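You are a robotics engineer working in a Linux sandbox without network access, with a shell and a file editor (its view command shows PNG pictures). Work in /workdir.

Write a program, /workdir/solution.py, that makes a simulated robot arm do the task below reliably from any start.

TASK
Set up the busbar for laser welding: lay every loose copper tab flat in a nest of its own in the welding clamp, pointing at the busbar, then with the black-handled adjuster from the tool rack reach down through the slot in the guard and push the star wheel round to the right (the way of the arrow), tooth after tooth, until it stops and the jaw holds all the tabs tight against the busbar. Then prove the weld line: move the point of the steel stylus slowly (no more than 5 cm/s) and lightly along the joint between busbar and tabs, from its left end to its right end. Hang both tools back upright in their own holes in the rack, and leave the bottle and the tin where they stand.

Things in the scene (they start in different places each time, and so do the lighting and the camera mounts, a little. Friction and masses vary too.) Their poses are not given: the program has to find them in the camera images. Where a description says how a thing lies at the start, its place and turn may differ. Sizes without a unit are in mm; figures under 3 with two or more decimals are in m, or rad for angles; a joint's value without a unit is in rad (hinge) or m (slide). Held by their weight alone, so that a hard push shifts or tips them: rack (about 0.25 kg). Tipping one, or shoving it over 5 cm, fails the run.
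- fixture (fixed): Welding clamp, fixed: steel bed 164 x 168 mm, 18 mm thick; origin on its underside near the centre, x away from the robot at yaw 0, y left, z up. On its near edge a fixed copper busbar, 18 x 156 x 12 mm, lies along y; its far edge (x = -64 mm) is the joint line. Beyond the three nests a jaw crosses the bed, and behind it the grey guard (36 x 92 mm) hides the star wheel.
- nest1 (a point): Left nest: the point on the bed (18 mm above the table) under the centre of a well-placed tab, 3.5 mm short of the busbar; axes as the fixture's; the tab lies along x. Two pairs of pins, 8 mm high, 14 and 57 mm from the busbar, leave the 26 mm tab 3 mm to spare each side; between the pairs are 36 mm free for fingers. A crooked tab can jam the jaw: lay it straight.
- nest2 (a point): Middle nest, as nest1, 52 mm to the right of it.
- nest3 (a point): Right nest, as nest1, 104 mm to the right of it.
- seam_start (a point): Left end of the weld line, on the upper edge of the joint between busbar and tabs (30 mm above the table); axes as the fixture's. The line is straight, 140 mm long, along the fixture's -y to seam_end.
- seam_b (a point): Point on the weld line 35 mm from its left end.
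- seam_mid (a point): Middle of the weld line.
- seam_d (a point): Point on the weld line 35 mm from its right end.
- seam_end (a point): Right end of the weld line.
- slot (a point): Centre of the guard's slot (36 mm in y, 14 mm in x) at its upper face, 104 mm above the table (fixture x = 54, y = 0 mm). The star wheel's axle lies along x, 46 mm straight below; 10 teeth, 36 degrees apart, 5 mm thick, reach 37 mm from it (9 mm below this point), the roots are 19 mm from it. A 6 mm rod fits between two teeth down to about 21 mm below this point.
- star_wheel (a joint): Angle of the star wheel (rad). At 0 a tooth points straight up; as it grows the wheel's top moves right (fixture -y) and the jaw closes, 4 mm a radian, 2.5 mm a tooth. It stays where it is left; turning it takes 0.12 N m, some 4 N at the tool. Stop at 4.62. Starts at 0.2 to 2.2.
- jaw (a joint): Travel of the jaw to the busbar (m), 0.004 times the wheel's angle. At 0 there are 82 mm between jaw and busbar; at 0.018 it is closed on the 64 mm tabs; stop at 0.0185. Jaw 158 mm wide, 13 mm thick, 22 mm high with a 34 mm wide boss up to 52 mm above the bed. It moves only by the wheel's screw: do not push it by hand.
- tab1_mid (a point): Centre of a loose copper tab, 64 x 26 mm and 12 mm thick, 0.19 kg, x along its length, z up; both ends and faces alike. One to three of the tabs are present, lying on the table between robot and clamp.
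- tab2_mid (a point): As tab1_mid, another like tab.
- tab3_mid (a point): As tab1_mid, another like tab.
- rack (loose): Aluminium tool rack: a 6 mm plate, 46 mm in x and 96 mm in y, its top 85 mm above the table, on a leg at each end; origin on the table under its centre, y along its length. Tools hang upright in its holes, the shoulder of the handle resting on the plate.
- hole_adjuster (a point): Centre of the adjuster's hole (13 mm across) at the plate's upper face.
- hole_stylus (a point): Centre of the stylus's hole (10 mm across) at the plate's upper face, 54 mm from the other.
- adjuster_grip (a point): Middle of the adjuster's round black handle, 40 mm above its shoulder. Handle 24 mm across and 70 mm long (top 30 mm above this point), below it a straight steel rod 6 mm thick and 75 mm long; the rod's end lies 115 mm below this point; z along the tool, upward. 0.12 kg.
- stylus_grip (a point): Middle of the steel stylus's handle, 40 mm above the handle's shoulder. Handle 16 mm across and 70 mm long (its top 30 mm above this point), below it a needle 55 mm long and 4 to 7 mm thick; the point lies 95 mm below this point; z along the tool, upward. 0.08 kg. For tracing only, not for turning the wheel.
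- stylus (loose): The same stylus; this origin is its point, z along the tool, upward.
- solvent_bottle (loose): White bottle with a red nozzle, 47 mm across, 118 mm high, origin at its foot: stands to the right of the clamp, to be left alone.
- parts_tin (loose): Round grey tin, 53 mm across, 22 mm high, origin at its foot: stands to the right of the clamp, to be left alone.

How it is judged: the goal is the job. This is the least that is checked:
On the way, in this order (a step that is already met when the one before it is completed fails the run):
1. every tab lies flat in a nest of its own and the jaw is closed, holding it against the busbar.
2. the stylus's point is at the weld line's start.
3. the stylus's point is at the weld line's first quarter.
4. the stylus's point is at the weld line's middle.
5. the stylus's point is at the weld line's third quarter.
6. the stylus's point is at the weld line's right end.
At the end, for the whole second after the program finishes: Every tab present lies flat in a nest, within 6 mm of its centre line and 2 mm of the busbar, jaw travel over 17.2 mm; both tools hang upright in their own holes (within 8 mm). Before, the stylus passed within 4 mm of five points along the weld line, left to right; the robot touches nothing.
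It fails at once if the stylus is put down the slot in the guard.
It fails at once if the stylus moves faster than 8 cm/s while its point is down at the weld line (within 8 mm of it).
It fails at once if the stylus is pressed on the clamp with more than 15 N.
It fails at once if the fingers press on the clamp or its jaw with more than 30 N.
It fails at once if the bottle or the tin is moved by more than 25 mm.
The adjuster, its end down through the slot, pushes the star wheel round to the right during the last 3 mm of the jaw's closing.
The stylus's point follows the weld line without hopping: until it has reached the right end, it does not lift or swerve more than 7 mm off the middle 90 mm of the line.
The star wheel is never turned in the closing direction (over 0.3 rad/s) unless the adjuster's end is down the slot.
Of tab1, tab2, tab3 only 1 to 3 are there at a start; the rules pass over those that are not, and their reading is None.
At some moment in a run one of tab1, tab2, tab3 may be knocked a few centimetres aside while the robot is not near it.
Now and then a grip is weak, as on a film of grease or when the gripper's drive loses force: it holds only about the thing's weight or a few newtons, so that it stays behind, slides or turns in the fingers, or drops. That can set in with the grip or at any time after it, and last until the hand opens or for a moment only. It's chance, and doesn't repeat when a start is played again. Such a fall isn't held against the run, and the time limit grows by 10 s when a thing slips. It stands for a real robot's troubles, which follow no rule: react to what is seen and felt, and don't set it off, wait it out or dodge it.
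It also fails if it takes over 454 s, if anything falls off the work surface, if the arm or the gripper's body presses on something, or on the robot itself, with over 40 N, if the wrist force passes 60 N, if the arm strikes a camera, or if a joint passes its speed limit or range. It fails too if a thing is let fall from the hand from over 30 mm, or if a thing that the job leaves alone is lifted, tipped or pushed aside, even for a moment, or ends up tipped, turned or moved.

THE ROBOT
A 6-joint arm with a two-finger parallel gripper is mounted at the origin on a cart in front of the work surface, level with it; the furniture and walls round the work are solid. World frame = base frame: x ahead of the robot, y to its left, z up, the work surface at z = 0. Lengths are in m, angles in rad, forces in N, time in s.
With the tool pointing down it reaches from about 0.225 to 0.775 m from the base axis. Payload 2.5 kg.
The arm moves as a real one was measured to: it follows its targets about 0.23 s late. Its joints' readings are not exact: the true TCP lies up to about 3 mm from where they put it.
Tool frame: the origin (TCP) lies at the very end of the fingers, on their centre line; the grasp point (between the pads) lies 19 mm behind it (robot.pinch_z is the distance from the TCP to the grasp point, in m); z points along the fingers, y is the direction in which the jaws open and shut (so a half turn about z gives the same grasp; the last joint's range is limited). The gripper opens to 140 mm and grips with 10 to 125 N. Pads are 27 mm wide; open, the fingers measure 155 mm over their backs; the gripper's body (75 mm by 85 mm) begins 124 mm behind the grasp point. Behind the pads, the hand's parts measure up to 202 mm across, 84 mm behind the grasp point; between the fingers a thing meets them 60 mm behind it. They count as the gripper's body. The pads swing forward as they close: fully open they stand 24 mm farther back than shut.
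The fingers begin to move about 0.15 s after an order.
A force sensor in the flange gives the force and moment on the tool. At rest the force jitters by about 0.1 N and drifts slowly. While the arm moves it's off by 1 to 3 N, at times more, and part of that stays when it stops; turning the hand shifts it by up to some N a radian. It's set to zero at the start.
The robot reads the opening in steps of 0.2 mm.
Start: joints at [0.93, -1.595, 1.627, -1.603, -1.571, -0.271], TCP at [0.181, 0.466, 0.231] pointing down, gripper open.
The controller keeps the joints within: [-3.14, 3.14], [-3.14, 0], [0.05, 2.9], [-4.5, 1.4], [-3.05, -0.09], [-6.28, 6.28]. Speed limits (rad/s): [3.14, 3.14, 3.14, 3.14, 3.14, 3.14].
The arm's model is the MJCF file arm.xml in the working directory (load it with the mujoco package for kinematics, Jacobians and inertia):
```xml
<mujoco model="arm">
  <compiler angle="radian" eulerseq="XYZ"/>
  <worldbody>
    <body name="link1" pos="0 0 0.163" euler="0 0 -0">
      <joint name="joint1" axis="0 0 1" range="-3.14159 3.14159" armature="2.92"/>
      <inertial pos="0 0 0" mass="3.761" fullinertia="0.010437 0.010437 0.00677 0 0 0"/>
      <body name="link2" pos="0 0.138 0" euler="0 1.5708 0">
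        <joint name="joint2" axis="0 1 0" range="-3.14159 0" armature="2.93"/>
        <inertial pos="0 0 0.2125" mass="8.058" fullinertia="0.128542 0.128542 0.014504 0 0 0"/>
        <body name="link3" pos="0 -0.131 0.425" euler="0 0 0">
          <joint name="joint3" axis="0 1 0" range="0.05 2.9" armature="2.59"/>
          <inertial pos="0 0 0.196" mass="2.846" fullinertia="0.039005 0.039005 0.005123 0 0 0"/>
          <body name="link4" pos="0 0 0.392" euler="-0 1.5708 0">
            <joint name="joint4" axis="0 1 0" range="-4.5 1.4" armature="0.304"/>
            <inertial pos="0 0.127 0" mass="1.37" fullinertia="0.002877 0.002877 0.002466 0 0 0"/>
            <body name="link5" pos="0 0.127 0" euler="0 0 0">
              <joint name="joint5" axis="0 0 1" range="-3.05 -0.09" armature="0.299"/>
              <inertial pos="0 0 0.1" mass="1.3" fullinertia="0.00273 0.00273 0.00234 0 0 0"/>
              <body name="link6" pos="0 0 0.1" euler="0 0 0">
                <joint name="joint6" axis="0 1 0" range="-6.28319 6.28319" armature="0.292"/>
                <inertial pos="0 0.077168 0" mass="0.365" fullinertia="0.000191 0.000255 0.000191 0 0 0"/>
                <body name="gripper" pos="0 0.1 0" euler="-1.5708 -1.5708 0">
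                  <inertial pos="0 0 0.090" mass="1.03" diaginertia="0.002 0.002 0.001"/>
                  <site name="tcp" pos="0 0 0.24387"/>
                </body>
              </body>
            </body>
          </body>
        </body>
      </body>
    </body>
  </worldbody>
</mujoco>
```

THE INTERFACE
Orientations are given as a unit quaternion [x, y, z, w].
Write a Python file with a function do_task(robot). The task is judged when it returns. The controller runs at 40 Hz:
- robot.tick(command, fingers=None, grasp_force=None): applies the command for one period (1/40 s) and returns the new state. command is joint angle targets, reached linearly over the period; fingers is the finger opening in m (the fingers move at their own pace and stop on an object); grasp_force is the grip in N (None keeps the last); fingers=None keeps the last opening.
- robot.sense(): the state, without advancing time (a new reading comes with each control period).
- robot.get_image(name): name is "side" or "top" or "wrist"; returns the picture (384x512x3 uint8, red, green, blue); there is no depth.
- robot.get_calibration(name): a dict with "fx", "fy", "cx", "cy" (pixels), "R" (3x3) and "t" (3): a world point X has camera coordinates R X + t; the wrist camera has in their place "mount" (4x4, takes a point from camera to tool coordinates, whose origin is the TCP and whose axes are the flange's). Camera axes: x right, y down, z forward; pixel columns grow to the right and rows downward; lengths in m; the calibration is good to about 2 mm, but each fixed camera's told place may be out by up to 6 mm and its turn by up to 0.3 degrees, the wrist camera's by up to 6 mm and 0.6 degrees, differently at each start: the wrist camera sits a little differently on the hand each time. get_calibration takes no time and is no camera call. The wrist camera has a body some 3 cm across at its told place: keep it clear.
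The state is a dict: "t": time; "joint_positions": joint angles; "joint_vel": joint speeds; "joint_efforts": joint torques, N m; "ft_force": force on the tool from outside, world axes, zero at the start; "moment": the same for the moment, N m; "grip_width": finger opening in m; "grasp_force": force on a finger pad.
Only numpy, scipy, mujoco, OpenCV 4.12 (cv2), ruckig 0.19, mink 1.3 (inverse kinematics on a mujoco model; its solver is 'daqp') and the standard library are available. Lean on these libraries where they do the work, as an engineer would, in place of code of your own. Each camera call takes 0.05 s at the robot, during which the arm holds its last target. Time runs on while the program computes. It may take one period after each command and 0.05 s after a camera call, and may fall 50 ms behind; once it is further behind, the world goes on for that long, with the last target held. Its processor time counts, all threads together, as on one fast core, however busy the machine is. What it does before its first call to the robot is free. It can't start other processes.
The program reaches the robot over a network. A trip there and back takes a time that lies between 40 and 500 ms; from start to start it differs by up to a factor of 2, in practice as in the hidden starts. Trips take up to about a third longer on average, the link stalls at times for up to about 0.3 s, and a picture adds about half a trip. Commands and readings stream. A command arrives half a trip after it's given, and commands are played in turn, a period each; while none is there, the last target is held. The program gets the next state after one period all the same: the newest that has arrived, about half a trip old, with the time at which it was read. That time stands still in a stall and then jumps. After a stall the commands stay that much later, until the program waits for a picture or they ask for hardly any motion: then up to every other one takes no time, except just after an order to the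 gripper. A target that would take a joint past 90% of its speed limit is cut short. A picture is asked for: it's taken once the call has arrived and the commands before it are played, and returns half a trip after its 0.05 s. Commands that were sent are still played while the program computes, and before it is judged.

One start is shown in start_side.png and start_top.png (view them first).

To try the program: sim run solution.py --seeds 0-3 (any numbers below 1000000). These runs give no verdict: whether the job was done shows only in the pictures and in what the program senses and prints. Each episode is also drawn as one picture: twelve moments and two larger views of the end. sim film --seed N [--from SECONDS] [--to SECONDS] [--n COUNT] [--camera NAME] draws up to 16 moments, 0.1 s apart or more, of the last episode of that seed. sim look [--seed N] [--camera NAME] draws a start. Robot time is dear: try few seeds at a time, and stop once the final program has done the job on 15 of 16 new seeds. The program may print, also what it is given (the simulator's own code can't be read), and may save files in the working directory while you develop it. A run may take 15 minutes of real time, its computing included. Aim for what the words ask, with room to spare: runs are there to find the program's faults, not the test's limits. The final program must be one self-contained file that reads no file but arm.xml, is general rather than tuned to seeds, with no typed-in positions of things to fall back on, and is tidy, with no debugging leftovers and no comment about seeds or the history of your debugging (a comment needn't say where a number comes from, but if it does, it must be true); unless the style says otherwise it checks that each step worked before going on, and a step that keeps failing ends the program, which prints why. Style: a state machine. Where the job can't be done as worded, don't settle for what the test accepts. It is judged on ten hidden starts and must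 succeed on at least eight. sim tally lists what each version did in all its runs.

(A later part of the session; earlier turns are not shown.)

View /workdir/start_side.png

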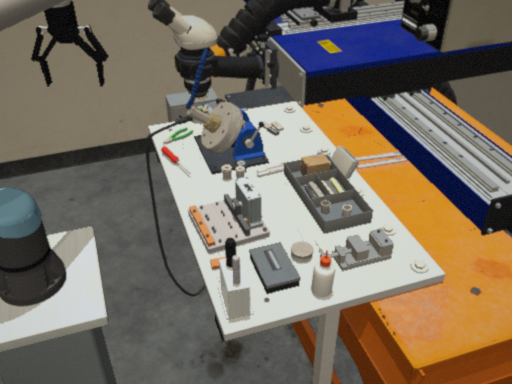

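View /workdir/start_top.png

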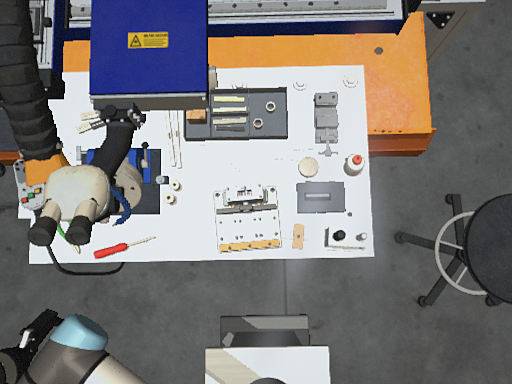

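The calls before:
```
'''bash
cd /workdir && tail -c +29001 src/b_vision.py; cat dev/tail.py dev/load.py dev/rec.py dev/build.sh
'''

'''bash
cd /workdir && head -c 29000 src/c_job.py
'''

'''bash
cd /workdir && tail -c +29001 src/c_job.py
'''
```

```text
FAULTS={}
def _key(j): return int(abs(j.robot.get_calibration('top')['t'][0])*1e6)
_carry=Job.carry_tab; _plan=Job.plan; _slot=Job.enter_slot; _seam=Job.find_seam
TODO={14246:['clampside','rack'],24630:['edge']}
def carry_tab(self):
    todo=TODO.get(_key(self),[])
    if not todo or (_key(self)==24630 and len(self.seated)<2) or (_key(self)==14246 and len(self.seated)<2): return _carry(self)
    what=todo.pop(0); arm=self.arm; self.troubles.clear(); print('DEPOSIT',what)
    if what=='pins': g=self.over_clamp(NEST_X,0.008,0.031)
    if what=='busbar': g=self.over_clamp(NEST_X-.012,0.052,0.035)
    if what=='askew': g=self.over_clamp(NEST_X-.004,-0.03,0.031)@pose(yaw=0.6)
    if what=='bed': g=self.over_clamp(NEST_X,-0.026,0.035)@pose(yaw=np.pi/2)
    if what=='edge': g=down((0.43,-0.05,0.016),np.pi)
    if what=='rack': g=down((*(self.adjuster.stands+(0.0,0.068)),0.005),np.pi/2)
    if what=='cyl': g=down((0.49,0.2,0.005),np.pi)
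    if what=='clampside': g=self.over_clamp(-0.104,0.0,0.005)@pose(yaw=np.pi/2)
    self.carry_tab_to(g)
    if what=='edge':
        g=down((0.43,-0.05,0.005),np.pi); arm.move(g,.05); arm.release(0.08); arm.move(at_height(g,.05))
        h=down((0.43,-0.05,0.007),np.pi/2)@pose(pitch=.35); arm.move(at_height(h,.05)); arm.move(h,.05); arm.settle(); arm.grip(.064); arm.move(at_height(h,.05))
        h=down((0.43,-0.05,0.016),np.pi/2)@pose(pitch=-1.0); arm.move(at_height(h,.05)); arm.move(h,.02); arm.settle(); arm.release(.08); arm.move(at_height(h,.08))
    else:
        arm.move(g,.03); arm.settle(); arm.release(0.033 if what=='clampside' else 0.04)
    self.loose.append(pose((*g[:2,3],.006),yaw_of(g)))
    return self.check_nests
def plan(self):
    k=_key(self)
    if k in TODO and not TODO[k] and self.all_seated: return None
    if k in (33644,4513):
        self.seated={0:pose((0,0,0))}; self.loose=[]; self.tab_homes=self.tab_homes[:1]
        n=getattr(self,'n',0)
        if self.stylus.hole is not None:
            if n==2: return None
            self.clamped=n==1
    return _plan(self)
def topple(self):
    arm=self.arm; self.n=getattr(self,'n',0)+1; self.troubles.clear()
    arm.move(self.beside_rack(self.rack_yaw))
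    p,yaw={(33644,1):((0.415,-0.07),np.pi/2),(33644,2):((0.42,0.12),-np.pi/2),(4513,1):((0.425,0.1),-np.pi/2-.1),(4513,2):((0.42,-0.05),np.pi/2)}[_key(self),self.n]
    g=pose((*p,0.003),yaw%(2*np.pi))@pose(pitch=.6)@pose((0,0,self.tool.shank))@np.linalg.inv(self.held)
    arm.move(at_height(arm.target,.24)); arm.move(at_height(g,.24)); arm.move(g,.1); arm.settle(); arm.fingers(0.05); arm.hold(1); arm.move(raised(g,.1)); arm.fingers(0.0)
    return self.secure_tool
Job.carry_tab=carry_tab; Job.plan=plan
def enter_slot(self): return topple(self) if _key(self) in (33644,4513) else _slot(self)
def find_seam(self): return topple(self) if _key(self) in (33644,4513) else _seam(self)
Job.enter_slot=enter_slot; Job.find_seam=find_seam
exec(open('/workdir/solution.py').read()); exec(open('/workdir/dev/plot.py').read())
import pickle,time,sys,glob
np.set_printoptions(precision=4,suppress=True,linewidth=180)
K=Kinematics()
def load(key):
    d=pickle.load(open(f'/workdir/data/r_{key}.pkl','rb')); K.offsets=d['offsets']; V=[]
    for s in d['shots']:
        if s['n']!='wrist': continue
        st=d['log'][min(s['k'],len(d['log'])-1)][1]; q=st['joint_positions']; v=View(s['im'],d['cal']['wrist'],K.forward(q)@d['mount'],q); v.t=st['t']; v.st=st; v.hand=K.forward(q); v.state=s.get('state'); V.append(v)
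    return d,V
def sheet(V,fn,crop=None,k=1,cols=4,draw=None):
    o=[]
    for i,v in enumerate(V):
        x0,y0,x1,y1=crop or (0,0,512,384)
        im=cv2.resize(v.image[y0:y1,x0:x1,::-1].astype(np.uint8),None,fx=k,fy=k,interpolation=cv2.INTER_CUBIC)
        if draw: draw(v,im,lambda p:np.round((p-(x0,y0)+.5)*k-.5).astype(np.int32))
        cv2.putText(im,'%d %.1f'%(i,v.t),(3,14),0,.5,(0,255,255)); o.append(im)
    while len(o)%cols: o.append(o[0]*0)
    cv2.imwrite(fn,np.vstack([np.hstack(o[i:i+cols]) for i in range(0,len(o),cols)]))
def traces(d,t0,t1,fn):
    L=[l for l in d['log'] if t0<=l[1]['t']<=t1]; t=np.array([l[1]['t'] for l in L]); C=np.linalg.inv(d['clamp'])
    P=np.array([(C@K.forward(l[0]))[:3,3] for l in L])*1000; X=np.array([(C@K.forward(l[1]['joint_positions']))[:3,3] for l in L])*1000
    plot([('y',np.c_[P[:,1],X[:,1]]),('z',np.c_[P[:,2],X[:,2]]),('F',[C[:3,:3]@l[1]['ft_force'] for l in L]),('M',[C[:3,:3]@l[1]['moment'] for l in L]),('width',[l[1]['grip_width']*1000 for l in L]),('grip',[l[1]['grasp_force'] for l in L])],fn,t,H=200)
class R:
    def __init__(s,d): s.d=d
    def sense(s): return s.d['log'][0][1]
    def get_calibration(s,n): return s.d['cal'][n]
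def job(d):
    j=Job(R(d)); j.clamp=d['clamp']; j.mount=d['mount']; j.kinematics.offsets=d['offsets']; j.adjuster.hole,j.stylus.hole=d['holes']; return j
def peaks(d):
  F=np.array([l[1]['ft_force'] for l in d['log']]); t=np.array([l[1]['t'] for l in d['log']]); n=np.linalg.norm(F,axis=1);last=-9
  for i in np.flatnonzero(n>12):
    if t[i]-last>2: k=i+n[i:i+40].argmax(); print('  ',t[k],F[k],K.forward(d['log'][k][1]['joint_positions'])[:3,3],d['log'][k][1]['grip_width'])
    last=t[i]


# ---- development recorder
import pickle as _pk, traceback as _tb
np.set_printoptions(precision=4, suppress=True, linewidth=160)
class _Rec:
    def __init__(s, r): s.r = r; s.log = []; s.shots = []; s.pinch_z = r.pinch_z; s.g=[None,None]
    faults=[]; active=None; seen=None; n=0; visits=None
    def inject(s, fingers):
        j=_J[0]
        if s.visits is None: s.visits=Counter()
        if j.current!=s.seen: s.seen=j.current; s.n=0; s.visits[j.current]+=1
        s.n+=1
        for f in s.faults:
            if not s.active and (f[0],f[1],f[2])==(j.current,s.visits[j.current],s.n):
                s.active=[f[3],f[4]]; print('INJECT',f,round(s.log[-1][1]['t'],1),j.arm.target[:3,3])
        if s.active:
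            s.active[1]-=1
            if fingers: s.active=None; return fingers
            if s.active[1]<0: s.active=None; return 0.0
            return s.active[0]
        return fingers
    def sense(s): return s.r.sense()
    def get_calibration(s, n): return s.r.get_calibration(n)
    def tick(s, q, fingers=None, grasp_force=None):
        if fingers is not None: s.g[0]=fingers
        if grasp_force is not None: s.g[1]=grasp_force
        fingers = s.inject(fingers)
        st = s.r.tick(q, fingers=fingers, grasp_force=grasp_force); s.log.append((np.array(q), st, tuple(s.g))); return st
    def get_image(s, n):
        im = s.r.get_image(n); s.shots.append(dict(n=n, im=im, k=len(s.log), state=getattr(_J[0],'current',None) if _J else None)); return im
_J = []
_init = Job.__init__
def _init2(self, r): _J.append(self); _init(self, r)
Job.__init__ = _init2
_do = do_task
def do_task(robot):
    r = _Rec(robot); _J.clear()
    cal = {n: robot.get_calibration(n) for n in ('top', 'side', 'wrist')}
    import os; key = int(abs(cal['top']['t'][0]) * 1e6); key = f"{key}_{sum(f.startswith(f'r_{key}_') for f in os.listdir('/workdir/data'))}"; print('KEY', key)
    r.faults=FAULTS.get(int(key.split('_')[0]),[])
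    import time; w0=time.time(); c0=time.process_time()
    try: _do(r)
    except Exception: print(_tb.format_exc())
    finally:
        j = _J[0]; print('wall', round(time.time()-w0), 'cpu', round(time.process_time()-c0))
        _pk.dump(dict(cal=cal, log=r.log, shots=r.shots, clamp=getattr(j, 'clamp', None), mount=j.mount, offsets=j.kinematics.offsets, holes=(j.adjuster.hole,j.stylus.hole)), open(f'/workdir/data/r_{key}.pkl', 'wb'))

FAULTS={}
cd /workdir; cat src/a_head.py src/b_vision.py src/c_job.py > solution.py; cat solution.py dev/rec.py > dev/try.py
```

```text


# ---------------------------------------------------------------------------- the job

SAFE_Z = 0.175              # the empty hand clears the clamp and the hanging tools
GATE = down((0.32, 0.17, 0.23), 0.6)    # on the way between start and table, wide of the welder's head
TAB_OPENING, TAB_GRIP = 38 * MM, 15
TAB_GRIP_Z = 3 * MM         # of the TCP above a tab's underside
TOOL_SPARE = 16 * MM        # the fingers open this much wider than a handle
FIRM_GRIP = 40
CARRY_Z = 0.117             # of a tool's tip, which then clears the guard and the rack's plate

# A stroke on the star wheel: places across the slot (positive to the right) and depths below its face.
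STROKE_FROM, STROKE_TO = -12 * MM, 12.5 * MM
ABOVE_TEETH, BETWEEN_TEETH = 3 * MM, 19 * MM
TOOTH_ANGLE, JAW_PER_RADIAN, PUSH_RADIUS = 2 * np.pi / 10, 4 * MM, 30 * MM
STOP_FORCE = 10.0

TRACE_SPEED, TRACE_FORCE = 15 * MM, 2.0
TRACE_X = SEAM_X - 1 * MM   # on the busbar's edge, which carries the point across the gaps between the tabs


class Job:
    """The state machine. Each state does one step, checks it and returns the next state."""

    def __init__(self, robot):
        self.robot = robot
        self.kinematics = Kinematics()
        self.arm = Arm(robot, self.kinematics)
        self.wrist = robot.get_calibration("wrist")
        self.mount = np.array(self.wrist["mount"])
        self.troubles = Counter()
        self.current = None
        self.start = self.arm.target

        self.top, self.clamp = None, None   # the first top view; the clamp's pose
        self.edge, self.bottles = None, []  # x of the table's near edge; where the bottle stands
        self.tab_homes = []         # poses in which the tabs first lay
        self.loose, self.seated = [], {}    # poses of the tabs: not yet in a nest; by nest
        self.tab, self.tab_size = None, TAB_SIZE    # the tab being handled
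        self.clutter = None         # points on unknown things beside it
        self.grasp = None           # the hand's pose at which it is taken
        self.jaw, self.clamped, self.traced = 0.0, False, False
        self.entry = None           # where the adjuster goes in next, if the last stroke tells

        self.adjuster, self.stylus = copy.copy(ADJUSTER), copy.copy(STYLUS)
        self.tool, self.held = None, AS_GRIPPED    # the tool being handled and its pose in the hand
        self.fallen, self.picked_up = None, False   # its pose if it has fallen; whether it is held as it lay

    def run(self):
        state = self.survey
        while state:
            self.current = state.__name__
            state = state()

    # ------------------------------------------------------------------------ helpers

    def say(self, text):
        print(f"{self.arm.state['t']:6.1f} s  {self.current}: {text}")

    def trouble(self, what, limit=3):
        self.say(what)
        self.troubles[what] += 1
        if self.troubles[what] > limit:
            raise Failure(f"{what} ({self.troubles[what]} times)")

    def look(self):
        self.arm.settle()
        image = self.robot.get_image("wrist")
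        self.arm.tick()
        joints = np.array(self.arm.state["joint_positions"])
        return View(image, self.wrist, self.kinematics.forward(joints) @ self.mount, joints)

    def look_from(self, xy, yaw=np.pi, z=SAFE_Z):
        """Look with the wrist camera straight above a place."""
        goal = down((*xy[:2], z), yaw) @ pose((-self.mount[0, 3], 0, 0))
        goal[1, 3] = min(goal[1, 3], LEFT_LIMIT - 0.09)
        if self.arm.target[2, 3] < min(z, SAFE_Z) - 2 * MM:
            self.arm.move(at_height(self.arm.target, z))
        self.arm.move(goal, 0.35)
        return self.look()

    def look_from_top(self):
        calibration = self.robot.get_calibration("top")
        world = np.eye(4)
        world[:3, :3], world[:3, 3] = calibration["R"], calibration["t"]
        return View(self.robot.get_image("top"), calibration, np.linalg.inv(world))

    def on_clamp(self, T):
        return np.linalg.inv(self.clamp) @ T

    def over_clamp(self, x, y, z):
        return self.clamp @ down((x, y, z), np.pi)

    def beside_bed(self, point):
        """How far a point lies outside the outline of the clamp's bed."""
        return (np.abs(apply(np.linalg.inv(self.clamp), point)[:2]) - (84 * MM, 84 * MM)).max()

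    @property
    def rack_yaw(self):
        """Direction from the stylus's hole to the adjuster's."""
        return np.arctan2(*(self.adjuster.hole - self.stylus.hole)[::-1])

    def obstacles(self):
        """Points on top of the things that the hand has to keep clear of."""
        jaw_x = JAW_OPEN_X - self.jaw + 6.5 * MM
        clamp = [top_face(np.array(size) * MM, (x, 0, size[2] / 2 * MM)) for size, x in (
            ((164, 168, 18), -2 * MM), ((18, 156, 30), BUSBAR_CENTRE[0]), ((13, 158, 40), jaw_x),
            ((16, 34, 70), jaw_x), ((36, 92, 104), SLOT_X))]
        clamp += [cylinder(*mark, count=8) for mark in LANDMARKS]
        points = [apply(self.clamp, np.vstack(clamp))]
        points += [top_face((0.4, 0, 0), (0.55, LEFT_LIMIT, z)) for z in (0.2, 0.3, 0.4)]
        points += [cylinder(*place, 0.08, 0.12, 30 * MM) for place in self.bottles]
        points += [apply(tab, top_face(TAB_SIZE, 0)) for tab in (*self.loose, *self.seated.values())
                   if tab is not self.tab]
        if self.stylus.hole is not None:
            rack = pose((*(self.adjuster.hole + self.stylus.hole) / 2, RACK_Z / 2), self.rack_yaw - np.pi / 2)
            points.append(apply(rack, top_face(RACK_SIZE, 0)))
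            points += [tool.handle() + (*tool.stands, RACK_Z) for tool in (self.adjuster, self.stylus)
                       if tool is not self.tool]
        return np.vstack(points)

    def room(self, hand, opening, obstacles):
        """How much room a grasp has, up to what is enough; what is only suspected counts for less."""
        room = min(clearance(hand, opening, obstacles), 1.5 * MM)
        if len(self.clutter):
            room -= 0.3 * max(CLUTTER_MARGIN - clearance(hand, opening, self.clutter), 0)
        return room

    def unknown_things(self, shape, view):
        """Obstacle points for what stands round a shape, other than the clamp and the table's edge."""
        return np.array([point for point in clutter_round(shape, view, self.top)
                         if point[0] > self.edge + 12 * MM and self.beside_bed(point) > 5 * MM])

    def tabs_in(self, view):
        """The tabs in a view, each taken to lie flat: its pose, how well that fits, its blob."""
        tabs = []
        for mask, points in tab_outlines(view, self.clamp):
            on_bed = self.beside_bed(view.on_plane(points.mean(0), SEAM_Z)) < 0
            tabs.append((*flat_tab(view, mask, points, BED_Z if on_bed else 0.0), (mask, points)))
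        return tabs

    def nest_of(self, tab, fit, play):
        """The y of the nest in which the tab lies, or None."""
        local = self.on_clamp(tab)
        straight = abs(wrap(yaw_of(local), 0, np.pi)) < play / (30 * MM)
        between = SEAM_X - 3.5 * MM < local[0, 3] - TAB_SIZE[0] / 2 < JAW_OPEN_X - self.jaw - TAB_SIZE[0] + 1.5 * MM
        nest = min(NEST_YS, key=lambda y: abs(y - local[1, 3]))
        return nest if fit > 0.7 and straight and between and abs(nest - local[1, 3]) < play else None

    def sort_tabs(self, view, play=2.6 * MM):
        """Note which tabs in a view of the nests are seated and which are loose."""
        self.seated, seen = {}, []
        for tab, fit, _ in self.tabs_in(view):
            nest = self.nest_of(tab, fit, play)
            if nest is not None:
                self.seated[nest] = tab
            elif fit > 0.4:
                seen.append(tab)
        self.note_loose(seen)

    def note_loose(self, seen):
        """Take in newly seen loose tabs; of those remembered, keep as many of the unseen as are missing."""
        unseen = sorted(self.loose, key=lambda old: -min((distance(old, new) for new in seen), default=0))
        missing = len(self.tab_homes) - len(self.seated) - len(seen)
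        self.loose = seen + unseen[:max(missing, 0)]

    @property
    def all_seated(self):
        return len(self.seated) >= len(self.tab_homes)

    # ------------------------------------------------------------------------ finding things

    def survey(self):
        top = self.top = self.look_from_top()
        self.clamp, self.adjuster.stands = rough_clamp(top), rough_adjuster(top)
        if self.clamp is not None and self.adjuster.stands is not None:
            self.tab_homes = [tab for tab, fit, _ in self.tabs_in(top) if fit > 0.7]
        if not self.tab_homes:
            self.trouble("the top view does not show the clamp, the adjuster and a tab")
            return self.survey
        self.say(f"{len(self.tab_homes)} tabs")
        self.bottles = [place for place in red_nozzles(top) if self.beside_bed((*place, 0)) > 40 * MM
                        and all(np.linalg.norm(place - home[:2, 3]) > 50 * MM for home in self.tab_homes)]
        self.arm.move(GATE, 0.45)
        return self.calibrate

    def calibrate(self):
        """Look at the clamp with the hand turned four ways, which tells the camera's error from the clamp's place."""
        views = [self.look_from(apply(self.clamp, (x, y, 0)), yaw_of(self.clamp) + yaw, z) for x, y, z, yaw in (
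            (0, 0, 0.17, 0), (-0.01, 0.02, 0.12, np.pi / 2), (-0.02, 0, 0.12, np.pi), (-0.01, -0.02, 0.12, 1.4 * np.pi))]
        clamp, mount, offsets, misfit = calibrate(views, self.kinematics, self.mount, self.clamp)
        if misfit > 0.4:
            self.trouble("the clamp's pins do not fit the pictures", 2)
            return self.calibrate
        error = clamp[:3, 3] - self.clamp[:3, 3]     # the top camera's, so it holds for all that it saw
        self.top.camera = shifted(self.top.camera, error)
        self.tab_homes = [shifted(home, error) for home in self.tab_homes]
        self.loose = list(self.tab_homes)
        self.adjuster.stands = self.adjuster.stands + error[:2]
        self.clamp, self.mount, self.kinematics.offsets = clamp, mount, offsets
        self.edge = table_edge(self.top, clamp)
        self.jaw = jaw_travel(views[2].seen_from(self.kinematics.forward(views[2].joints) @ mount), clamp)
        self.say(f"clamp at {clamp[:2, 3].round(4)}, yaw {yaw_of(clamp):.3f}, jaw travel {self.jaw / MM:.1f} mm")
        self.arm.release(TAB_OPENING, TAB_GRIP, wait=False)
        return self.plan

    def find_rack(self):
        middle = self.adjuster.stands + (0, -HOLE_SPACING / 2)
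        views = [self.look_from(middle, yaw) for yaw in (np.pi, np.pi / 2)]
        adjuster, adjuster_score = find_handle(views, [self.adjuster.stands], self.adjuster, 25 * MM)
        stylus, stylus_score = find_handle(views, adjuster + circle(64) * HOLE_SPACING, self.stylus, 3 * MM)
        self.say(f"adjuster {adjuster.round(4)} ({adjuster_score:.2f}), stylus {stylus.round(4)} ({stylus_score:.2f})")
        if adjuster_score < 0.6 or stylus_score < 0.5:
            self.trouble("the tools are not seen in the rack", 2)
            self.adjuster.stands = adjuster
            return self.find_rack
        self.adjuster.hole = self.adjuster.stands = adjuster
        self.stylus.hole = self.stylus.stands = stylus
        return self.plan

    def plan(self):
        """With the hand empty, choose the next part of the job."""
        self.tab = self.tool = None
        if not self.all_seated and self.jaw < 11 * MM:
            return self.locate_tab if self.loose else self.search_tabs
        if self.stylus.hole is None:
            return self.find_rack
        if self.traced:
            return self.final_check
        self.tool = self.stylus if self.clamped else self.adjuster
        return self.take_tool

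    # ------------------------------------------------------------------------ the tabs

    def search_tabs(self):
        for x, y in ((-0.03, 0), (-0.13, 0.1), (-0.13, -0.15), (0.03, 0)):
            view = self.look_from(apply(self.clamp, (x, y, 0)))
            self.note_loose([tab for tab, fit, _ in self.tabs_in(view)
                             if fit > 0.3 and all(distance(tab, other) > 12 * MM for other in self.seated.values())])
            if self.loose:
                return self.plan
        self.trouble("a tab is nowhere to be seen on the table", 1)
        return self.check_nests

    def locate_tab(self):
        """Look closely at a loose tab: first one that lies on the clamp, then the one nearest the table's edge."""
        guess = min(self.loose, key=lambda tab: (self.beside_bed(tab[:3, 3]) > 0, tab[0, 3]))
        if self.stylus.hole is None and np.linalg.norm(guess[:2, 3] - self.adjuster.stands) < 0.13:
            return self.find_rack
        self.loose = [tab for tab in self.loose if tab is not guess]
        yaw = hand_yaw(yaw_of(guess), guess[1, 3])
        view = self.look_from(guess[:2, 3], yaw)
        tabs = [found for found in self.tabs_in(view)
                if all(distance(found[0], other) > 12 * MM for other in self.seated.values())]
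        self.note_loose([tab for tab, fit, _ in tabs if fit > 0.3])
        tab, fit, (mask, points) = min(tabs, key=lambda found: distance(found[0], guess), default=(None, 0, (0, 0)))
        if tab is None or distance(tab, guess) > 30 * MM:
            self.trouble("a tab is not where it was", 8)
            return self.plan
        self.loose = [other for other in self.loose if other is not tab]
        self.tab_size = TAB_SIZE
        if fit < 0.85 or self.beside_bed(tab[:3, 3]) < 25 * MM:
            tab = self.look_again(view, tab, mask, points, yaw)
        if tab is None:
            self.trouble("a tab's pose cannot be made out")
            return self.search_tabs
        self.tab, self.clutter = tab, []
        if self.beside_bed(tab[:3, 3]) > 0 and min(distance(tab, home) for home in self.tab_homes) > 10 * MM:
            self.clutter = self.unknown_things(apply(tab, box(self.tab_size)), view)
        return self.grip_tab

    def look_again(self, first, flat, mask, points, yaw):
        """The pose of a tab that may lean on something or stand on its edge, from a second view."""
        second = self.look_from(flat[:2, 3] + (-0.04, -0.08 * np.sign(flat[1, 3])), yaw)
        others = [(distance(tab, flat), blob[1]) for tab, _, blob in self.tabs_in(second)]
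        if not others or min(others, key=lambda other: other[0])[0] > 25 * MM:
            return None
        sightings = [(first, points), (second, min(others, key=lambda other: other[0])[1])]
        floor = flat[2, 3] - TAB_SIZE[2] / 2
        fits = [(*fit_tab(sightings, flat_tab(first, mask, points, floor, size)[0], size), size)
                for size in (TAB_SIZE, TAB_SIZE[[0, 2, 1]])]
        tab, fit, self.tab_size = max(fits, key=lambda found: found[1] + found[0][2, 2])
        if fit < 0.6:
            return None
        level = tab[2, 2] > np.cos(0.12) and abs(tab[2, 3] - floor - self.tab_size[2] / 2) < 3.5 * MM
        return flat_tab(first, mask, points, floor, self.tab_size)[0] if level else tab

    def choose_grasp(self):
        """The hand's pose and the tab's width between the fingers: across its middle if there is room."""
        tab, obstacles = self.tab, self.obstacles()
        upright = self.tab_size[2] > TAB_SIZE[2]
        underside = tab[2, 3] - self.tab_size[2] / 2
        options = []
        lifts = (0, 2.5, 5) if underside > 3 * MM else (0,)     # on the clamp the fingers may have to stay above pins
        for lengthwise, along, lift in itertools.product((0, 1), (0, 9, -9, 18, -18), lifts):
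            if (lengthwise and along) or (upright and not lengthwise):
                continue
            z = tab[2, 3] if upright else max(underside, 0) + tab[2, 0] * along * MM + TAB_GRIP_Z + lift * MM
            yaw = hand_yaw(yaw_of(tab) + lengthwise * np.pi / 2, tab[1, 3])
            hand = down((*apply(tab, (along * MM, 0, 0))[:2], z), yaw)
            width = TAB_SIZE[0] if lengthwise else TAB_SIZE[1]
            for spare in (12 * MM, 7 * MM):
                room = self.room(hand, width + spare, obstacles)
                awkward = 3 * lengthwise + (2 + abs(along) / 18) * bool(along) + lift / 5 + (spare < 10 * MM) / 4
                options.append((room / MM - 0.3 * awkward, hand, width, spare))
        return max(options, key=lambda option: option[0])[1:]

    def grip_tab(self):
        arm = self.arm
        self.grasp, width, spare = self.choose_grasp()
        arm.release(width + spare, TAB_GRIP, wait=abs(width + spare - arm.width) > 10 * MM)
        arm.move(at_height(self.grasp, SAFE_Z))
        arm.tare(settle=False)
        blocked = arm.guarded(9, (raised(self.grasp, 16 * MM), 0.12), (self.grasp, 15 * MM))
        if blocked or not arm.grip(self.tab_size[1] if width < 30 * MM else width):
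            self.trouble("the fingers did not get hold of the tab", 4)
            arm.release(width + spare)
            self.loose.append(self.tab)
            return self.check_nests
        home = min(self.tab_homes, key=lambda home: distance(home, self.tab))
        if self.beside_bed(self.tab[:3, 3]) > 0 and distance(home, self.tab) > 10 * MM:
            back = unit(home[:3, 3] - self.tab[:3, 3])      # off whatever a knock has left it against
            arm.guarded(9, (shifted(self.grasp, 2 * MM * back + (0, 0, 2 * MM)), 0.01), wait=False)
        centred = width < 30 * MM and distance(self.grasp, self.tab) < 2 * MM and self.tab[2, 2] > np.cos(0.06)
        return self.carry_tab if centred else self.set_tab_aside

    def carry_tab_to(self, goal):
        """Carry the tab to above the goal, as low as things allow. False if it is lost on the way."""
        start, obstacles = self.arm.target, self.obstacles()
        load = (35 * MM, 16 * MM, 6 * MM) if self.arm.width < 40 * MM else (20 * MM, 35 * MM, 16 * MM)
        spin = wrap(yaw_of(goal) - yaw_of(start))
        for z in (0.058, 0.1, 0.135, SAFE_Z + 0.01):
            path = [down((*(start[:2, 3] * (1 - s) + goal[:2, 3] * s), z), yaw_of(start) + s * spin)
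                    for s in np.linspace(0, 1, 16)]
            room = [clearance(T, self.arm.width, obstacles, load) for T in path]
            if min(room) > min(6 * MM, room[0] - 0.5 * MM):
                break
        legs = (at_height(start, z), 0.1), (at_height(goal, z), 0.2), (at_height(goal, 0.058), 0.15)
        self.arm.guarded(25, *legs)
        return not self.arm.lost()

    def carry_tab(self):
        """Bring the tab over the nearest free nest and see how it sits in the fingers."""
        free = [y for y in NEST_YS if y not in self.seated]
        nest = min(free, key=lambda y: abs(y - self.on_clamp(self.tab)[1, 3]))
        grip_z = self.grasp[2, 3] - self.tab[2, 3] + TAB_SIZE[2] / 2
        x = min(NEST_X + MM, (SEAM_X + JAW_OPEN_X - self.jaw) / 2)
        goal = self.over_clamp(x, nest, BED_Z + grip_z + 1 * MM)
        if not self.carry_tab_to(goal):
            return self.tab_dropped
        ahead = tab_in_hand(self.look_at_hand(), grip_z - TAB_SIZE[2])
        if self.arm.lost():
            return self.tab_dropped
        if ahead is None or abs(ahead) > 3 * MM:
            self.trouble("the tab has moved in the fingers", 5)
            return self.set_tab_aside
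        self.grasp = goal @ pose((-ahead, 0, 0))
        return self.seat_tab

    def seat_tab(self):
        arm, goal = self.arm, self.grasp
        arm.tare()
        stopped = arm.guarded(5, (raised(goal, 14 * MM), 0.03), (goal, 7 * MM))
        if arm.lost():
            return self.tab_dropped
        if stopped and arm.target[2, 3] > goal[2, 3] + 4.5 * MM:
            self.trouble("the tab does not go into its nest")
            return self.set_tab_aside
        arm.release(TAB_OPENING)
        return self.check_nests

    def set_tab_aside(self):
        """Lay the tab flat on a free part of the table, to take it up afresh."""
        arm, obstacles = self.arm, self.obstacles()
        upright = self.tab_size[2] > TAB_SIZE[2]
        spots = [pose((*(home[:2, 3] + step), 0), yaw) for home in self.tab_homes for step in grid(60 * MM, 20 * MM)
                 for yaw in (np.pi, np.pi / 2) if self.edge + 38 * MM < home[0, 3] + step[0] and step[0] <= 20 * MM]

        def cost(spot):
            beyond_homes = min(distance(spot, home) for home in self.tab_homes)
            room = clearance(down((*spot[:2, 3], 0), yaw_of(spot)), 80 * MM, obstacles, (45 * MM, 45 * MM, 0))
            return 10 * max(8 * MM - room, 0) + beyond_homes + 0.2 * distance(spot, arm.target)

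        spot = min(spots, key=cost)
        grip_z = min(self.grasp[2, 3] - self.tab[2, 3] + TAB_SIZE[2] / 2, 8 * MM)
        goal = down((*spot[:2, 3], 15.5 * MM if upright else max(grip_z, TAB_GRIP_Z) + 1.5 * MM),
                    np.pi if upright else yaw_of(spot))
        if not self.carry_tab_to(goal):
            return self.tab_dropped
        if upright:     # tipped beyond its balance, it falls flat when it is let go
            goal = goal @ pose(pitch=-0.7)
            arm.move(at_height(goal, arm.target[2, 3]))
        arm.tare()
        arm.guarded(6, (raised(goal, 20 * MM), 0.02), (goal, 7 * MM))
        arm.release(max(arm.width, TAB_SIZE[1]) + 12 * MM)
        arm.move(raised(arm.target, 50 * MM), 0.1)
        self.trouble("a tab had to be laid aside", 6)
        self.loose.append(pose((*spot[:2, 3], TAB_SIZE[2] / 2), yaw_of(goal) + (arm.width > 50 * MM) * np.pi / 2))
        return self.plan

    def tab_dropped(self):
        self.trouble("the tab has slipped out of the fingers", 6)
        self.loose.append(pose((*self.arm.target[:2, 3], TAB_SIZE[2] / 2), yaw_of(self.arm.target)))
        self.arm.move(at_height(self.arm.target, SAFE_Z))
        self.arm.release(TAB_OPENING, wait=False)
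        return self.check_nests

    def check_nests(self):
        self.tab = None
        self.sort_tabs(self.look_from(apply(self.clamp, (-0.04, 0, 0)), yaw_of(self.clamp) + np.pi))
        self.say(f"{len(self.seated)} of {len(self.tab_homes)} tabs seated")
        return self.plan

    # ------------------------------------------------------------------------ handling the tools

    def hand_for(self, tip, yaw):
        """The hand's pose that holds the tool upright with its tip at a point."""
        return pose(tip, yaw) @ pose((0, 0, self.tool.shank)) @ np.linalg.inv(self.held)

    def tip_on_clamp(self, x, y, z):
        return self.hand_for(apply(self.clamp, (x, y, z)), yaw_of(self.clamp) + np.pi)

    @property
    def tip(self):
        return apply(self.arm.target @ self.held, (0, 0, -self.tool.shank))

    def look_at_hand(self):
        return self.look().seen_from(self.mount)

    def tool_sits(self, view=None):
        """Whether the tool is still held firmly, and where it is believed to be."""
        view = view.seen_from(self.mount) if view else self.look_at_hand()
        firm = not self.arm.lost() and self.arm.state["grasp_force"] > 0.5 * self.tool.grip
        return firm and still_held(view, self.tool, self.held)

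    def beside_rack(self, yaw):
        """The hand's pose with the tool beside its hole, from where it can pass the other tool."""
        return shifted(self.hand_for((*self.tool.hole, CARRY_Z), yaw), 55 * MM * heading(self.rack_yaw - np.pi / 2))

    def take_tool(self):
        arm, tool = self.arm, self.tool
        arm.release(tool.width + TOOL_SPARE, tool.grip, wait=False)
        self.held, self.picked_up = AS_GRIPPED, False
        grasp = self.hand_for((*tool.stands, RACK_Z - tool.shank), self.rack_yaw)
        arm.move(at_height(arm.target, SAFE_Z))
        arm.move(at_height(grasp, SAFE_Z))
        arm.tare()
        blocked = arm.guarded(7, (raised(grasp, 50 * MM), 0.025), (grasp, 0.07))
        if blocked or not arm.grip(tool.width):
            self.trouble(f"the fingers did not get hold of the {tool.name}")
            return self.let_go_of_tool
        arm.tare(settle=False)
        if arm.guarded(9, (self.hand_for((*tool.stands, CARRY_Z), self.rack_yaw), 0.08)) or not self.tool_sits():
            return self.secure_tool
        return self.enter_slot if tool is self.adjuster else self.find_seam

    def hanging_yaw(self):
        """The tool's yaw at which the hand, however it has to lean, has room at the rack."""
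        obstacles, options = self.obstacles(), []
        for yaw in self.rack_yaw + np.array([0, 1, -1, 2, -2, 3, -3, 4]) * np.pi / 4:
            home = self.hand_for((*self.tool.hole, RACK_Z - self.tool.shank), yaw)
            room = min(clearance(T, self.tool.width + TOOL_SPARE, obstacles) for T in (home, self.beside_rack(yaw)))
            leans_out = max(-home[0, 2], 0)     # the wrist beyond the rack is over the bottle and the tin
            options.append((min(room, 4 * MM) - 0.02 * leans_out - 1e-4 * len(options), yaw))
        for _, yaw in sorted(options, reverse=True):
            if self.arm.reachable(self.beside_rack(yaw)):
                return yaw
        raise Failure(f"the {self.tool.name} cannot be brought to the rack as it is held")

    def hang_tool(self):
        arm, tool = self.arm, self.tool
        as_gripped, upright = self.held is AS_GRIPPED, abs(self.held[0, 2]) < 0.06
        yaw = self.rack_yaw if upright else self.hanging_yaw()
        beside = self.beside_rack(yaw)
        if upright:
            legs = [(raised(arm.target, max(CARRY_Z - self.tip[2], 0)), 0.08)]
        else:       # the hand has to swing, which it does well above things
            legs = [(at_height(T, max(arm.target[2, 3], 0.27)), 0.12) for T in (arm.target, beside)]
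        arm.tare(settle=False)
        if arm.guarded(14, *legs, (beside, 0.2), wait=not as_gripped):
            return self.secure_tool
        if not as_gripped and not self.picked_up:
            self.held = self.measure_held()
        # Where it has missed the hole, it tries to either side in the direction in which a tool can turn.
        blocked = f"the {tool.name} does not go into its hole"
        miss = (0, 2.5, -2.5, 5, -5)[self.troubles[blocked]] * MM * heading(yaw)
        home = shifted(self.hand_for((*tool.hole, RACK_Z - tool.shank + 1 * MM), yaw), miss)
        if arm.guarded(14, (raised(home, CARRY_Z - RACK_Z + tool.shank), 0.1)):
            return self.secure_tool
        if not self.picked_up and not still_held(self.look_at_hand(), tool, self.held):
            return self.secure_tool
        arm.tare()
        doubt = (4 if as_gripped else 8) * MM
        stopped = arm.guarded(5, (raised(home, tool.shank + doubt), 0.05), (raised(home, tool.shank - doubt - 2 * MM), 4 * MM),
                              (raised(home, doubt + 2 * MM), 0.04 if as_gripped else 0.015), (home, 4 * MM))
        if stopped and not arm.lost() and arm.target[2, 3] > home[2, 3] + tool.shank / 3:
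            self.trouble(blocked, 4)
            return self.hang_tool
        return self.let_go_of_tool

    def let_go_of_tool(self):
        self.arm.release(self.tool.width + TOOL_SPARE)
        self.arm.move(self.arm.target @ pose((0, 0, -70 * MM)), 0.12)
        return self.check_rack

    def check_rack(self):
        """See that both tools hang upright in their holes, and note where exactly."""
        middle = (self.adjuster.hole + self.stylus.hole) / 2
        views, missing = [], [self.adjuster, self.stylus]
        for yaw in (self.rack_yaw, self.rack_yaw + np.pi / 2):
            views.append(self.look_from(middle, yaw))
            for tool in list(missing):
                place, score = find_handle(views, [tool.hole], tool, 6 * MM)
                self.say(f"{tool.name} {((place - tool.hole) / MM).round(1)} {score:.2f}")
                if score > 0.55:
                    tool.stands = place
                    missing = [other for other in missing if other is not tool]
            if not missing:
                return self.plan
        self.tool = missing[0]
        return self.search_tool

    # ------------------------------------------------------------------------ a tool that has slipped

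    def measure_held(self):
        """The tool's pose in the hand, from views with different things behind it."""
        here, views = self.arm.target, []
        for step in (12 * MM, -12 * MM, 0):
            self.arm.move(shifted(here, step * heading(self.rack_yaw)) @ pose((0, 0, -abs(step))))
            views.append(self.look_at_hand())
        return find_held(views, self.tool)

    def update_held(self):
        view = self.look_at_hand()
        if not still_held(view, self.tool, self.held):
            self.held = find_held([view], self.tool)
            slide, turn = self.held[2, 3] - GRIP_HEIGHT, np.arcsin(self.held[0, 2])
            self.say(f"the {self.tool.name} has slid by {slide / MM:.0f} mm and turned by {turn:.2f} rad")

    def secure_tool(self):
        """The tool has moved in the fingers or left them: get it back to the rack, to take it afresh."""
        arm, tool = self.arm, self.tool
```

```text
      arm.settle()
        self.trouble(f"the {tool.name} has slipped or struck something", 6)
        self.entry = None
        if arm.lost():
            arm.move(raised(arm.target, 20 * MM), 0.1)
            return self.check_rack
        if self.picked_up:
            return self.hang_tool
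        self.update_held()
        arm.tare(settle=False)
        if np.linalg.norm(self.tip[:2] - tool.hole) < 5 * MM and self.tip[2] < RACK_Z - 8 * MM:
            arm.guarded(6, (raised(arm.target, min(RACK_Z - tool.shank + 3 * MM - self.tip[2], 0)), 0.015))
            return self.let_go_of_tool
        before = self.held[2, 3]
        arm.fingers(0.0, FIRM_GRIP, wait=False)
        if arm.guarded(12, (raised(arm.target, 8 * MM), 0.02)):
            return self.secure_tool
        self.update_held()
        return self.regrip_tool if self.held[2, 3] - before > 4.5 * MM else self.hang_tool

    def regrip_tool(self):
        """The tool stays behind, standing on its tip: go down over its handle, open briefly and grip again."""
        arm = self.arm
        arm.tare(settle=False)
        arm.guarded(6, (raised(arm.target, GRIP_HEIGHT + 2 * MM - self.held[2, 3]), 6 * MM))
        arm.fingers(self.tool.width + 6 * MM, wait=False)
        arm.hold(3 * PERIOD)
        arm.fingers(0.0, FIRM_GRIP, wait=False)
        arm.hold(1.2)
        return self.secure_tool

    def search_tool(self):
        """Find a fallen tool: what has changed in the top view is looked at closely."""
        arm, tool = self.arm, self.tool
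        self.trouble(f"the {tool.name} is not in the rack", 2)
        arm.move(at_height(arm.target, 0.23))
        arm.release(0.14, wait=False)
        for goal in (GATE, self.start):
            arm.move(goal, 0.45)
        arm.settle()
        top = self.look_from_top().seen_from(self.top.camera)
        arm.move(GATE, 0.45)
        places = [top.on_plane(pixel, 20 * MM) for pixel in changed_places(self.top, top)]
        places = [place for place in places if place[0] > self.edge - 10 * MM]
        jaw = apply(self.clamp, top_face((0.04, 0.16, 0), (0.015, 0, 0)))[:, :2]
        rack = np.array([self.adjuster.hole, self.stylus.hole])
        places.sort(key=lambda place: np.linalg.norm(np.vstack([jaw, rack]) - place[:2], axis=1).min() < 12 * MM)
        for place in places[:3]:
            views = [self.look_from(place[:2] + step, np.pi, 0.22)
                     for step in ((-0.07, 0.05), (0.04, 0.0), (-0.07, -0.07))]
            self.fallen, score = find_fallen(views, tool, place)
            self.say(f"near {place.round(3)}: {self.fallen[:3, 3].round(4)} {self.fallen[:3, 2].round(2)} score {score:.2f}")
            if score > 0.55:
                shape = apply(self.fallen, np.vstack([tool.handle(), (0, 0, -tool.shank)]))
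                self.clutter = self.unknown_things(shape, min(views, key=lambda view: distance(view.camera, self.fallen)))
                return self.pick_up_tool
        return self.check_rack

    def pick_up_tool(self):
        """Grip a fallen tool by its handle with the hand leaning, so that it can be hung up leaning the other way."""
        arm, tool, obstacles = self.arm, self.tool, self.obstacles()
        axis = self.fallen[:3, 2]
        slope, to_tip = np.arcsin(axis[2]), np.arctan2(-axis[1], -axis[0])
        options = []
        # Well above the table there may be room under it for the fingers to reach further round.
        depths = (14 * MM, 7 * MM, 0) if apply(self.fallen, (0, 0, 35 * MM))[2] > 55 * MM else (0,)
        for depth, turn, along, spare in itertools.product(depths, (0.8, 0.95, 1.1), (35, 22, 48), (16 * MM, 8 * MM)):
            lean = max(np.pi / 2 - slope - turn, 0)
            lift = 13.5 * MM * np.sin(lean + slope) + 2.5 * MM - tool.radius     # keeps the pads' corners off the table
            hand = down(apply(self.fallen, (0, 0, along * MM)) + (0, 0, lift - depth), to_tip) @ pose(pitch=lean)
            room = min(self.room(T, tool.width + spare, obstacles) for T in (hand, raised(hand, 0.1)))
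            options.append((room - 1e-5 * len(options), hand, spare))
        for room, hand, spare in sorted(options, key=lambda option: -option[0]):
            if room > -1.8 * MM and arm.reachable(at_height(hand, 0.22)):
                break
        else:
            raise Failure(f"the {tool.name} has fallen where the hand cannot get at it")
        arm.release(tool.width + spare, wait=False)
        arm.move(at_height(hand, max(0.22, hand[2, 3] + 0.05)))
        arm.tare()
        if arm.guarded(7, (raised(hand, 35 * MM), 0.1), (raised(hand, 4 * MM), 0.015 if room > 0 else 2 * MM),
                       (hand, 2 * MM)):
            self.say("the fingers have met something")
        if not arm.grip(tool.width, FIRM_GRIP):
            arm.release(tool.width + spare)
            return self.search_tool
        self.held, self.picked_up = np.linalg.inv(arm.target) @ self.fallen, True
        if slope > 0.15:    # its tip may be caught, as in the slot, so it comes out along its length
            arm.guarded(12, (shifted(arm.target, 35 * MM * axis), 0.02))
        return self.hang_tool

    # ------------------------------------------------------------------------ the star wheel

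    def in_slot(self, across, depth):
        return self.tip_on_clamp(SLOT_X, -across, SLOT_Z - depth)

    def enter_slot(self):
        arm = self.arm
        legs = (self.beside_rack(self.rack_yaw), 0.1), (self.in_slot(0, SLOT_Z - CARRY_Z), 0.2)
        if arm.guarded(12, *legs) or not self.tool_sits():
            return self.secure_tool
        arm.tare()
        if arm.guarded(5, (self.in_slot(0, -3 * MM), 0.03), (self.in_slot(0, ABOVE_TEETH), 4 * MM)):
            self.trouble("the adjuster does not go into the slot")
            return self.secure_tool
        self.entry = None
        return self.check_jaw

    def check_jaw(self):
        """Between strokes: see the jaw, the tabs and the adjuster, and decide how to go on."""
        view = self.look()
        if not self.tool_sits(view):
            return self.secure_tool
        before, self.jaw = self.jaw, jaw_travel(view, self.clamp)
        self.sort_tabs(view, 4 * MM)
        self.say(f"jaw travel {self.jaw / MM:.1f} mm, {len(self.seated)} tabs seated")
        if self.entry is not None and abs(self.jaw - before) < 0.5 * MM:
            self.trouble("the jaw has hardly moved", 5)
        if not self.all_seated:
            self.clamped = False
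            self.trouble("a tab is not in its nest", 6)
            return self.hang_tool if self.jaw < 10 * MM else self.stroke
        if self.clamped and self.jaw < JAW_CLOSED - 0.7 * MM:
            self.clamped = False
            self.trouble("the wheel stopped before the jaw was closed")
        return self.hang_tool if self.clamped else self.stroke

    def stroke(self):
        """Push the wheel on by a tooth; back by one if a tab has to be seated again."""
        arm, way = self.arm, 1 if self.all_seated else -1
        gap = wrap(way * self.jaw / JAW_PER_RADIAN + TOOTH_ANGLE / 2, -0.05, TOOTH_ANGLE)
        known = self.entry == way
        first = STROKE_FROM if known else max(PUSH_RADIUS * np.tan(gap), STROKE_FROM)
        for tries, across in enumerate((first + np.array([0, 7, 14]) * MM - STROKE_FROM) % (21 * MM) + STROKE_FROM):
            sure = known and not tries
            arm.tare(settle=False)
            legs = ((self.in_slot(way * across, ABOVE_TEETH), 0.05), (self.in_slot(way * across, 7 * MM), 0.02),
                    (self.in_slot(way * across, BETWEEN_TEETH), 10 * MM if sure else 3.5 * MM))
            if not arm.guarded(8, *legs, wait=not sure):
                break
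            self.trouble("the adjuster came down on a tooth", 8)
            arm.move(at_height(arm.target, self.in_slot(0, ABOVE_TEETH)[2, 3]), 0.03)
            arm.settle()
        else:
            self.entry = None
            return self.check_jaw
        last = self.jaw > JAW_CLOSED - (2 * MM if known else 3.3 * MM)
        end = self.in_slot(way * STROKE_TO, BETWEEN_TEETH)
        stopped = arm.guarded(STOP_FORCE, (end, 4 * MM if last else 10 * MM))
        self.clamped = stopped and way > 0 and not arm.lost()
        self.entry = None if stopped else way
        arm.move(shifted(arm.target, way * self.clamp[:3, 1] * (4 * MM if stopped else 2.5 * MM)), 0.03)
        arm.move(at_height(arm.target, self.in_slot(0, ABOVE_TEETH)[2, 3]), 0.04)
        return self.check_jaw

    # ------------------------------------------------------------------------ the weld line

    def on_seam(self, y, height):
        return self.tip_on_clamp(TRACE_X, y, SEAM_Z + height)

    def find_seam(self):
        """Bring the stylus's point down on the left end of the weld line."""
        arm = self.arm
        legs = (self.beside_rack(self.rack_yaw), 0.1), (self.on_seam(SEAM_HALF, CARRY_Z - SEAM_Z), 0.2)
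        for part in (legs, [(self.on_seam(SEAM_HALF, 14 * MM), 0.08)]):
            if arm.guarded(12, *part) or not self.tool_sits():
                return self.secure_tool
        arm.tare()
        touched = arm.guarded(1.5, (self.on_seam(SEAM_HALF, 6 * MM), 0.01),
                              (self.on_seam(SEAM_HALF, 2 * MM), 1.5 * MM), (self.on_seam(SEAM_HALF, -2.5 * MM), 0.5 * MM),
                              along=(0, 0, 1))
        self.say(f"touch at {(self.tip[2] - SEAM_Z) / MM:.2f}")
        if touched and not arm.lost() and abs(self.tip[2] - SEAM_Z) < 2.5 * MM:
            return self.trace_seam
        self.trouble("the stylus did not meet the busbar where it should")
        arm.move(raised(arm.target, 12 * MM), 0.02)
        return self.secure_tool

    def trace_seam(self):
        """Draw the point along the joint, with its height steered to keep the touch light."""
        arm = self.arm
        z, pressure = arm.target[2, 3], []
        for T in arm.line(self.on_seam(-SEAM_HALF, 0), TRACE_SPEED):
            pressure.append(arm.force(6)[2])
            z += np.clip((pressure[-1] - TRACE_FORCE) * 0.06 * MM, -0.1 * MM, 1 * MM) * PERIOD
            arm.tick(at_height(T, z))
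            if arm.lost() or np.linalg.norm(arm.force()) > 9:
                self.trouble("the stylus caught on the weld line")
                arm.move(raised(arm.actual, 12 * MM), 0.03)
                return self.secure_tool
        arm.settle()
        self.say(f"traced with {np.min(pressure):.1f} to {np.max(pressure):.1f} N, mean {np.mean(pressure):.1f} N")
        arm.move(raised(arm.target, 12 * MM), 0.03)
        view = self.look()
        if self.tool_sits(view):
            self.traced = True
            return self.hang_tool
        # A stylus that has only slid in the fingers has kept its point on the line; one that has turned has not.
        self.traced = not arm.lost() and abs(find_held([view.seen_from(self.mount)], self.tool)[0, 2]) < 0.025
        return self.secure_tool

    def final_check(self):
        view = self.look_from(apply(self.clamp, (-0.03, 0, 0)), yaw_of(self.clamp) + np.pi)
        self.jaw = jaw_travel(view, self.clamp)
        self.sort_tabs(view, 4 * MM)
        gaps = [self.on_clamp(tab)[0, 3] - TAB_SIZE[0] / 2 - SEAM_X for tab in self.seated.values()]
        if not self.all_seated or self.jaw < JAW_CLOSED - 0.7 * MM:
            self.trouble("the clamp no longer holds all the tabs", 1)
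            self.clamped = self.traced = False
            return self.plan
        self.say(f"done: jaw travel {self.jaw / MM:.1f} mm, tabs {np.round(np.array(gaps) / MM, 1)} mm from the busbar")
        return None


def hand_yaw(direction, y):
    """Of the two yaws along a direction, the one with the camera towards the robot, or away from the left limit."""
    return wrap(direction, 1.35 * np.pi if y > LEFT_LIMIT - 0.13 else np.pi, np.pi)


def do_task(robot):
    job = Job(robot)
    try:
        job.run()
    except Failure as failure:
        job.say(f"giving up: {failure}")
```

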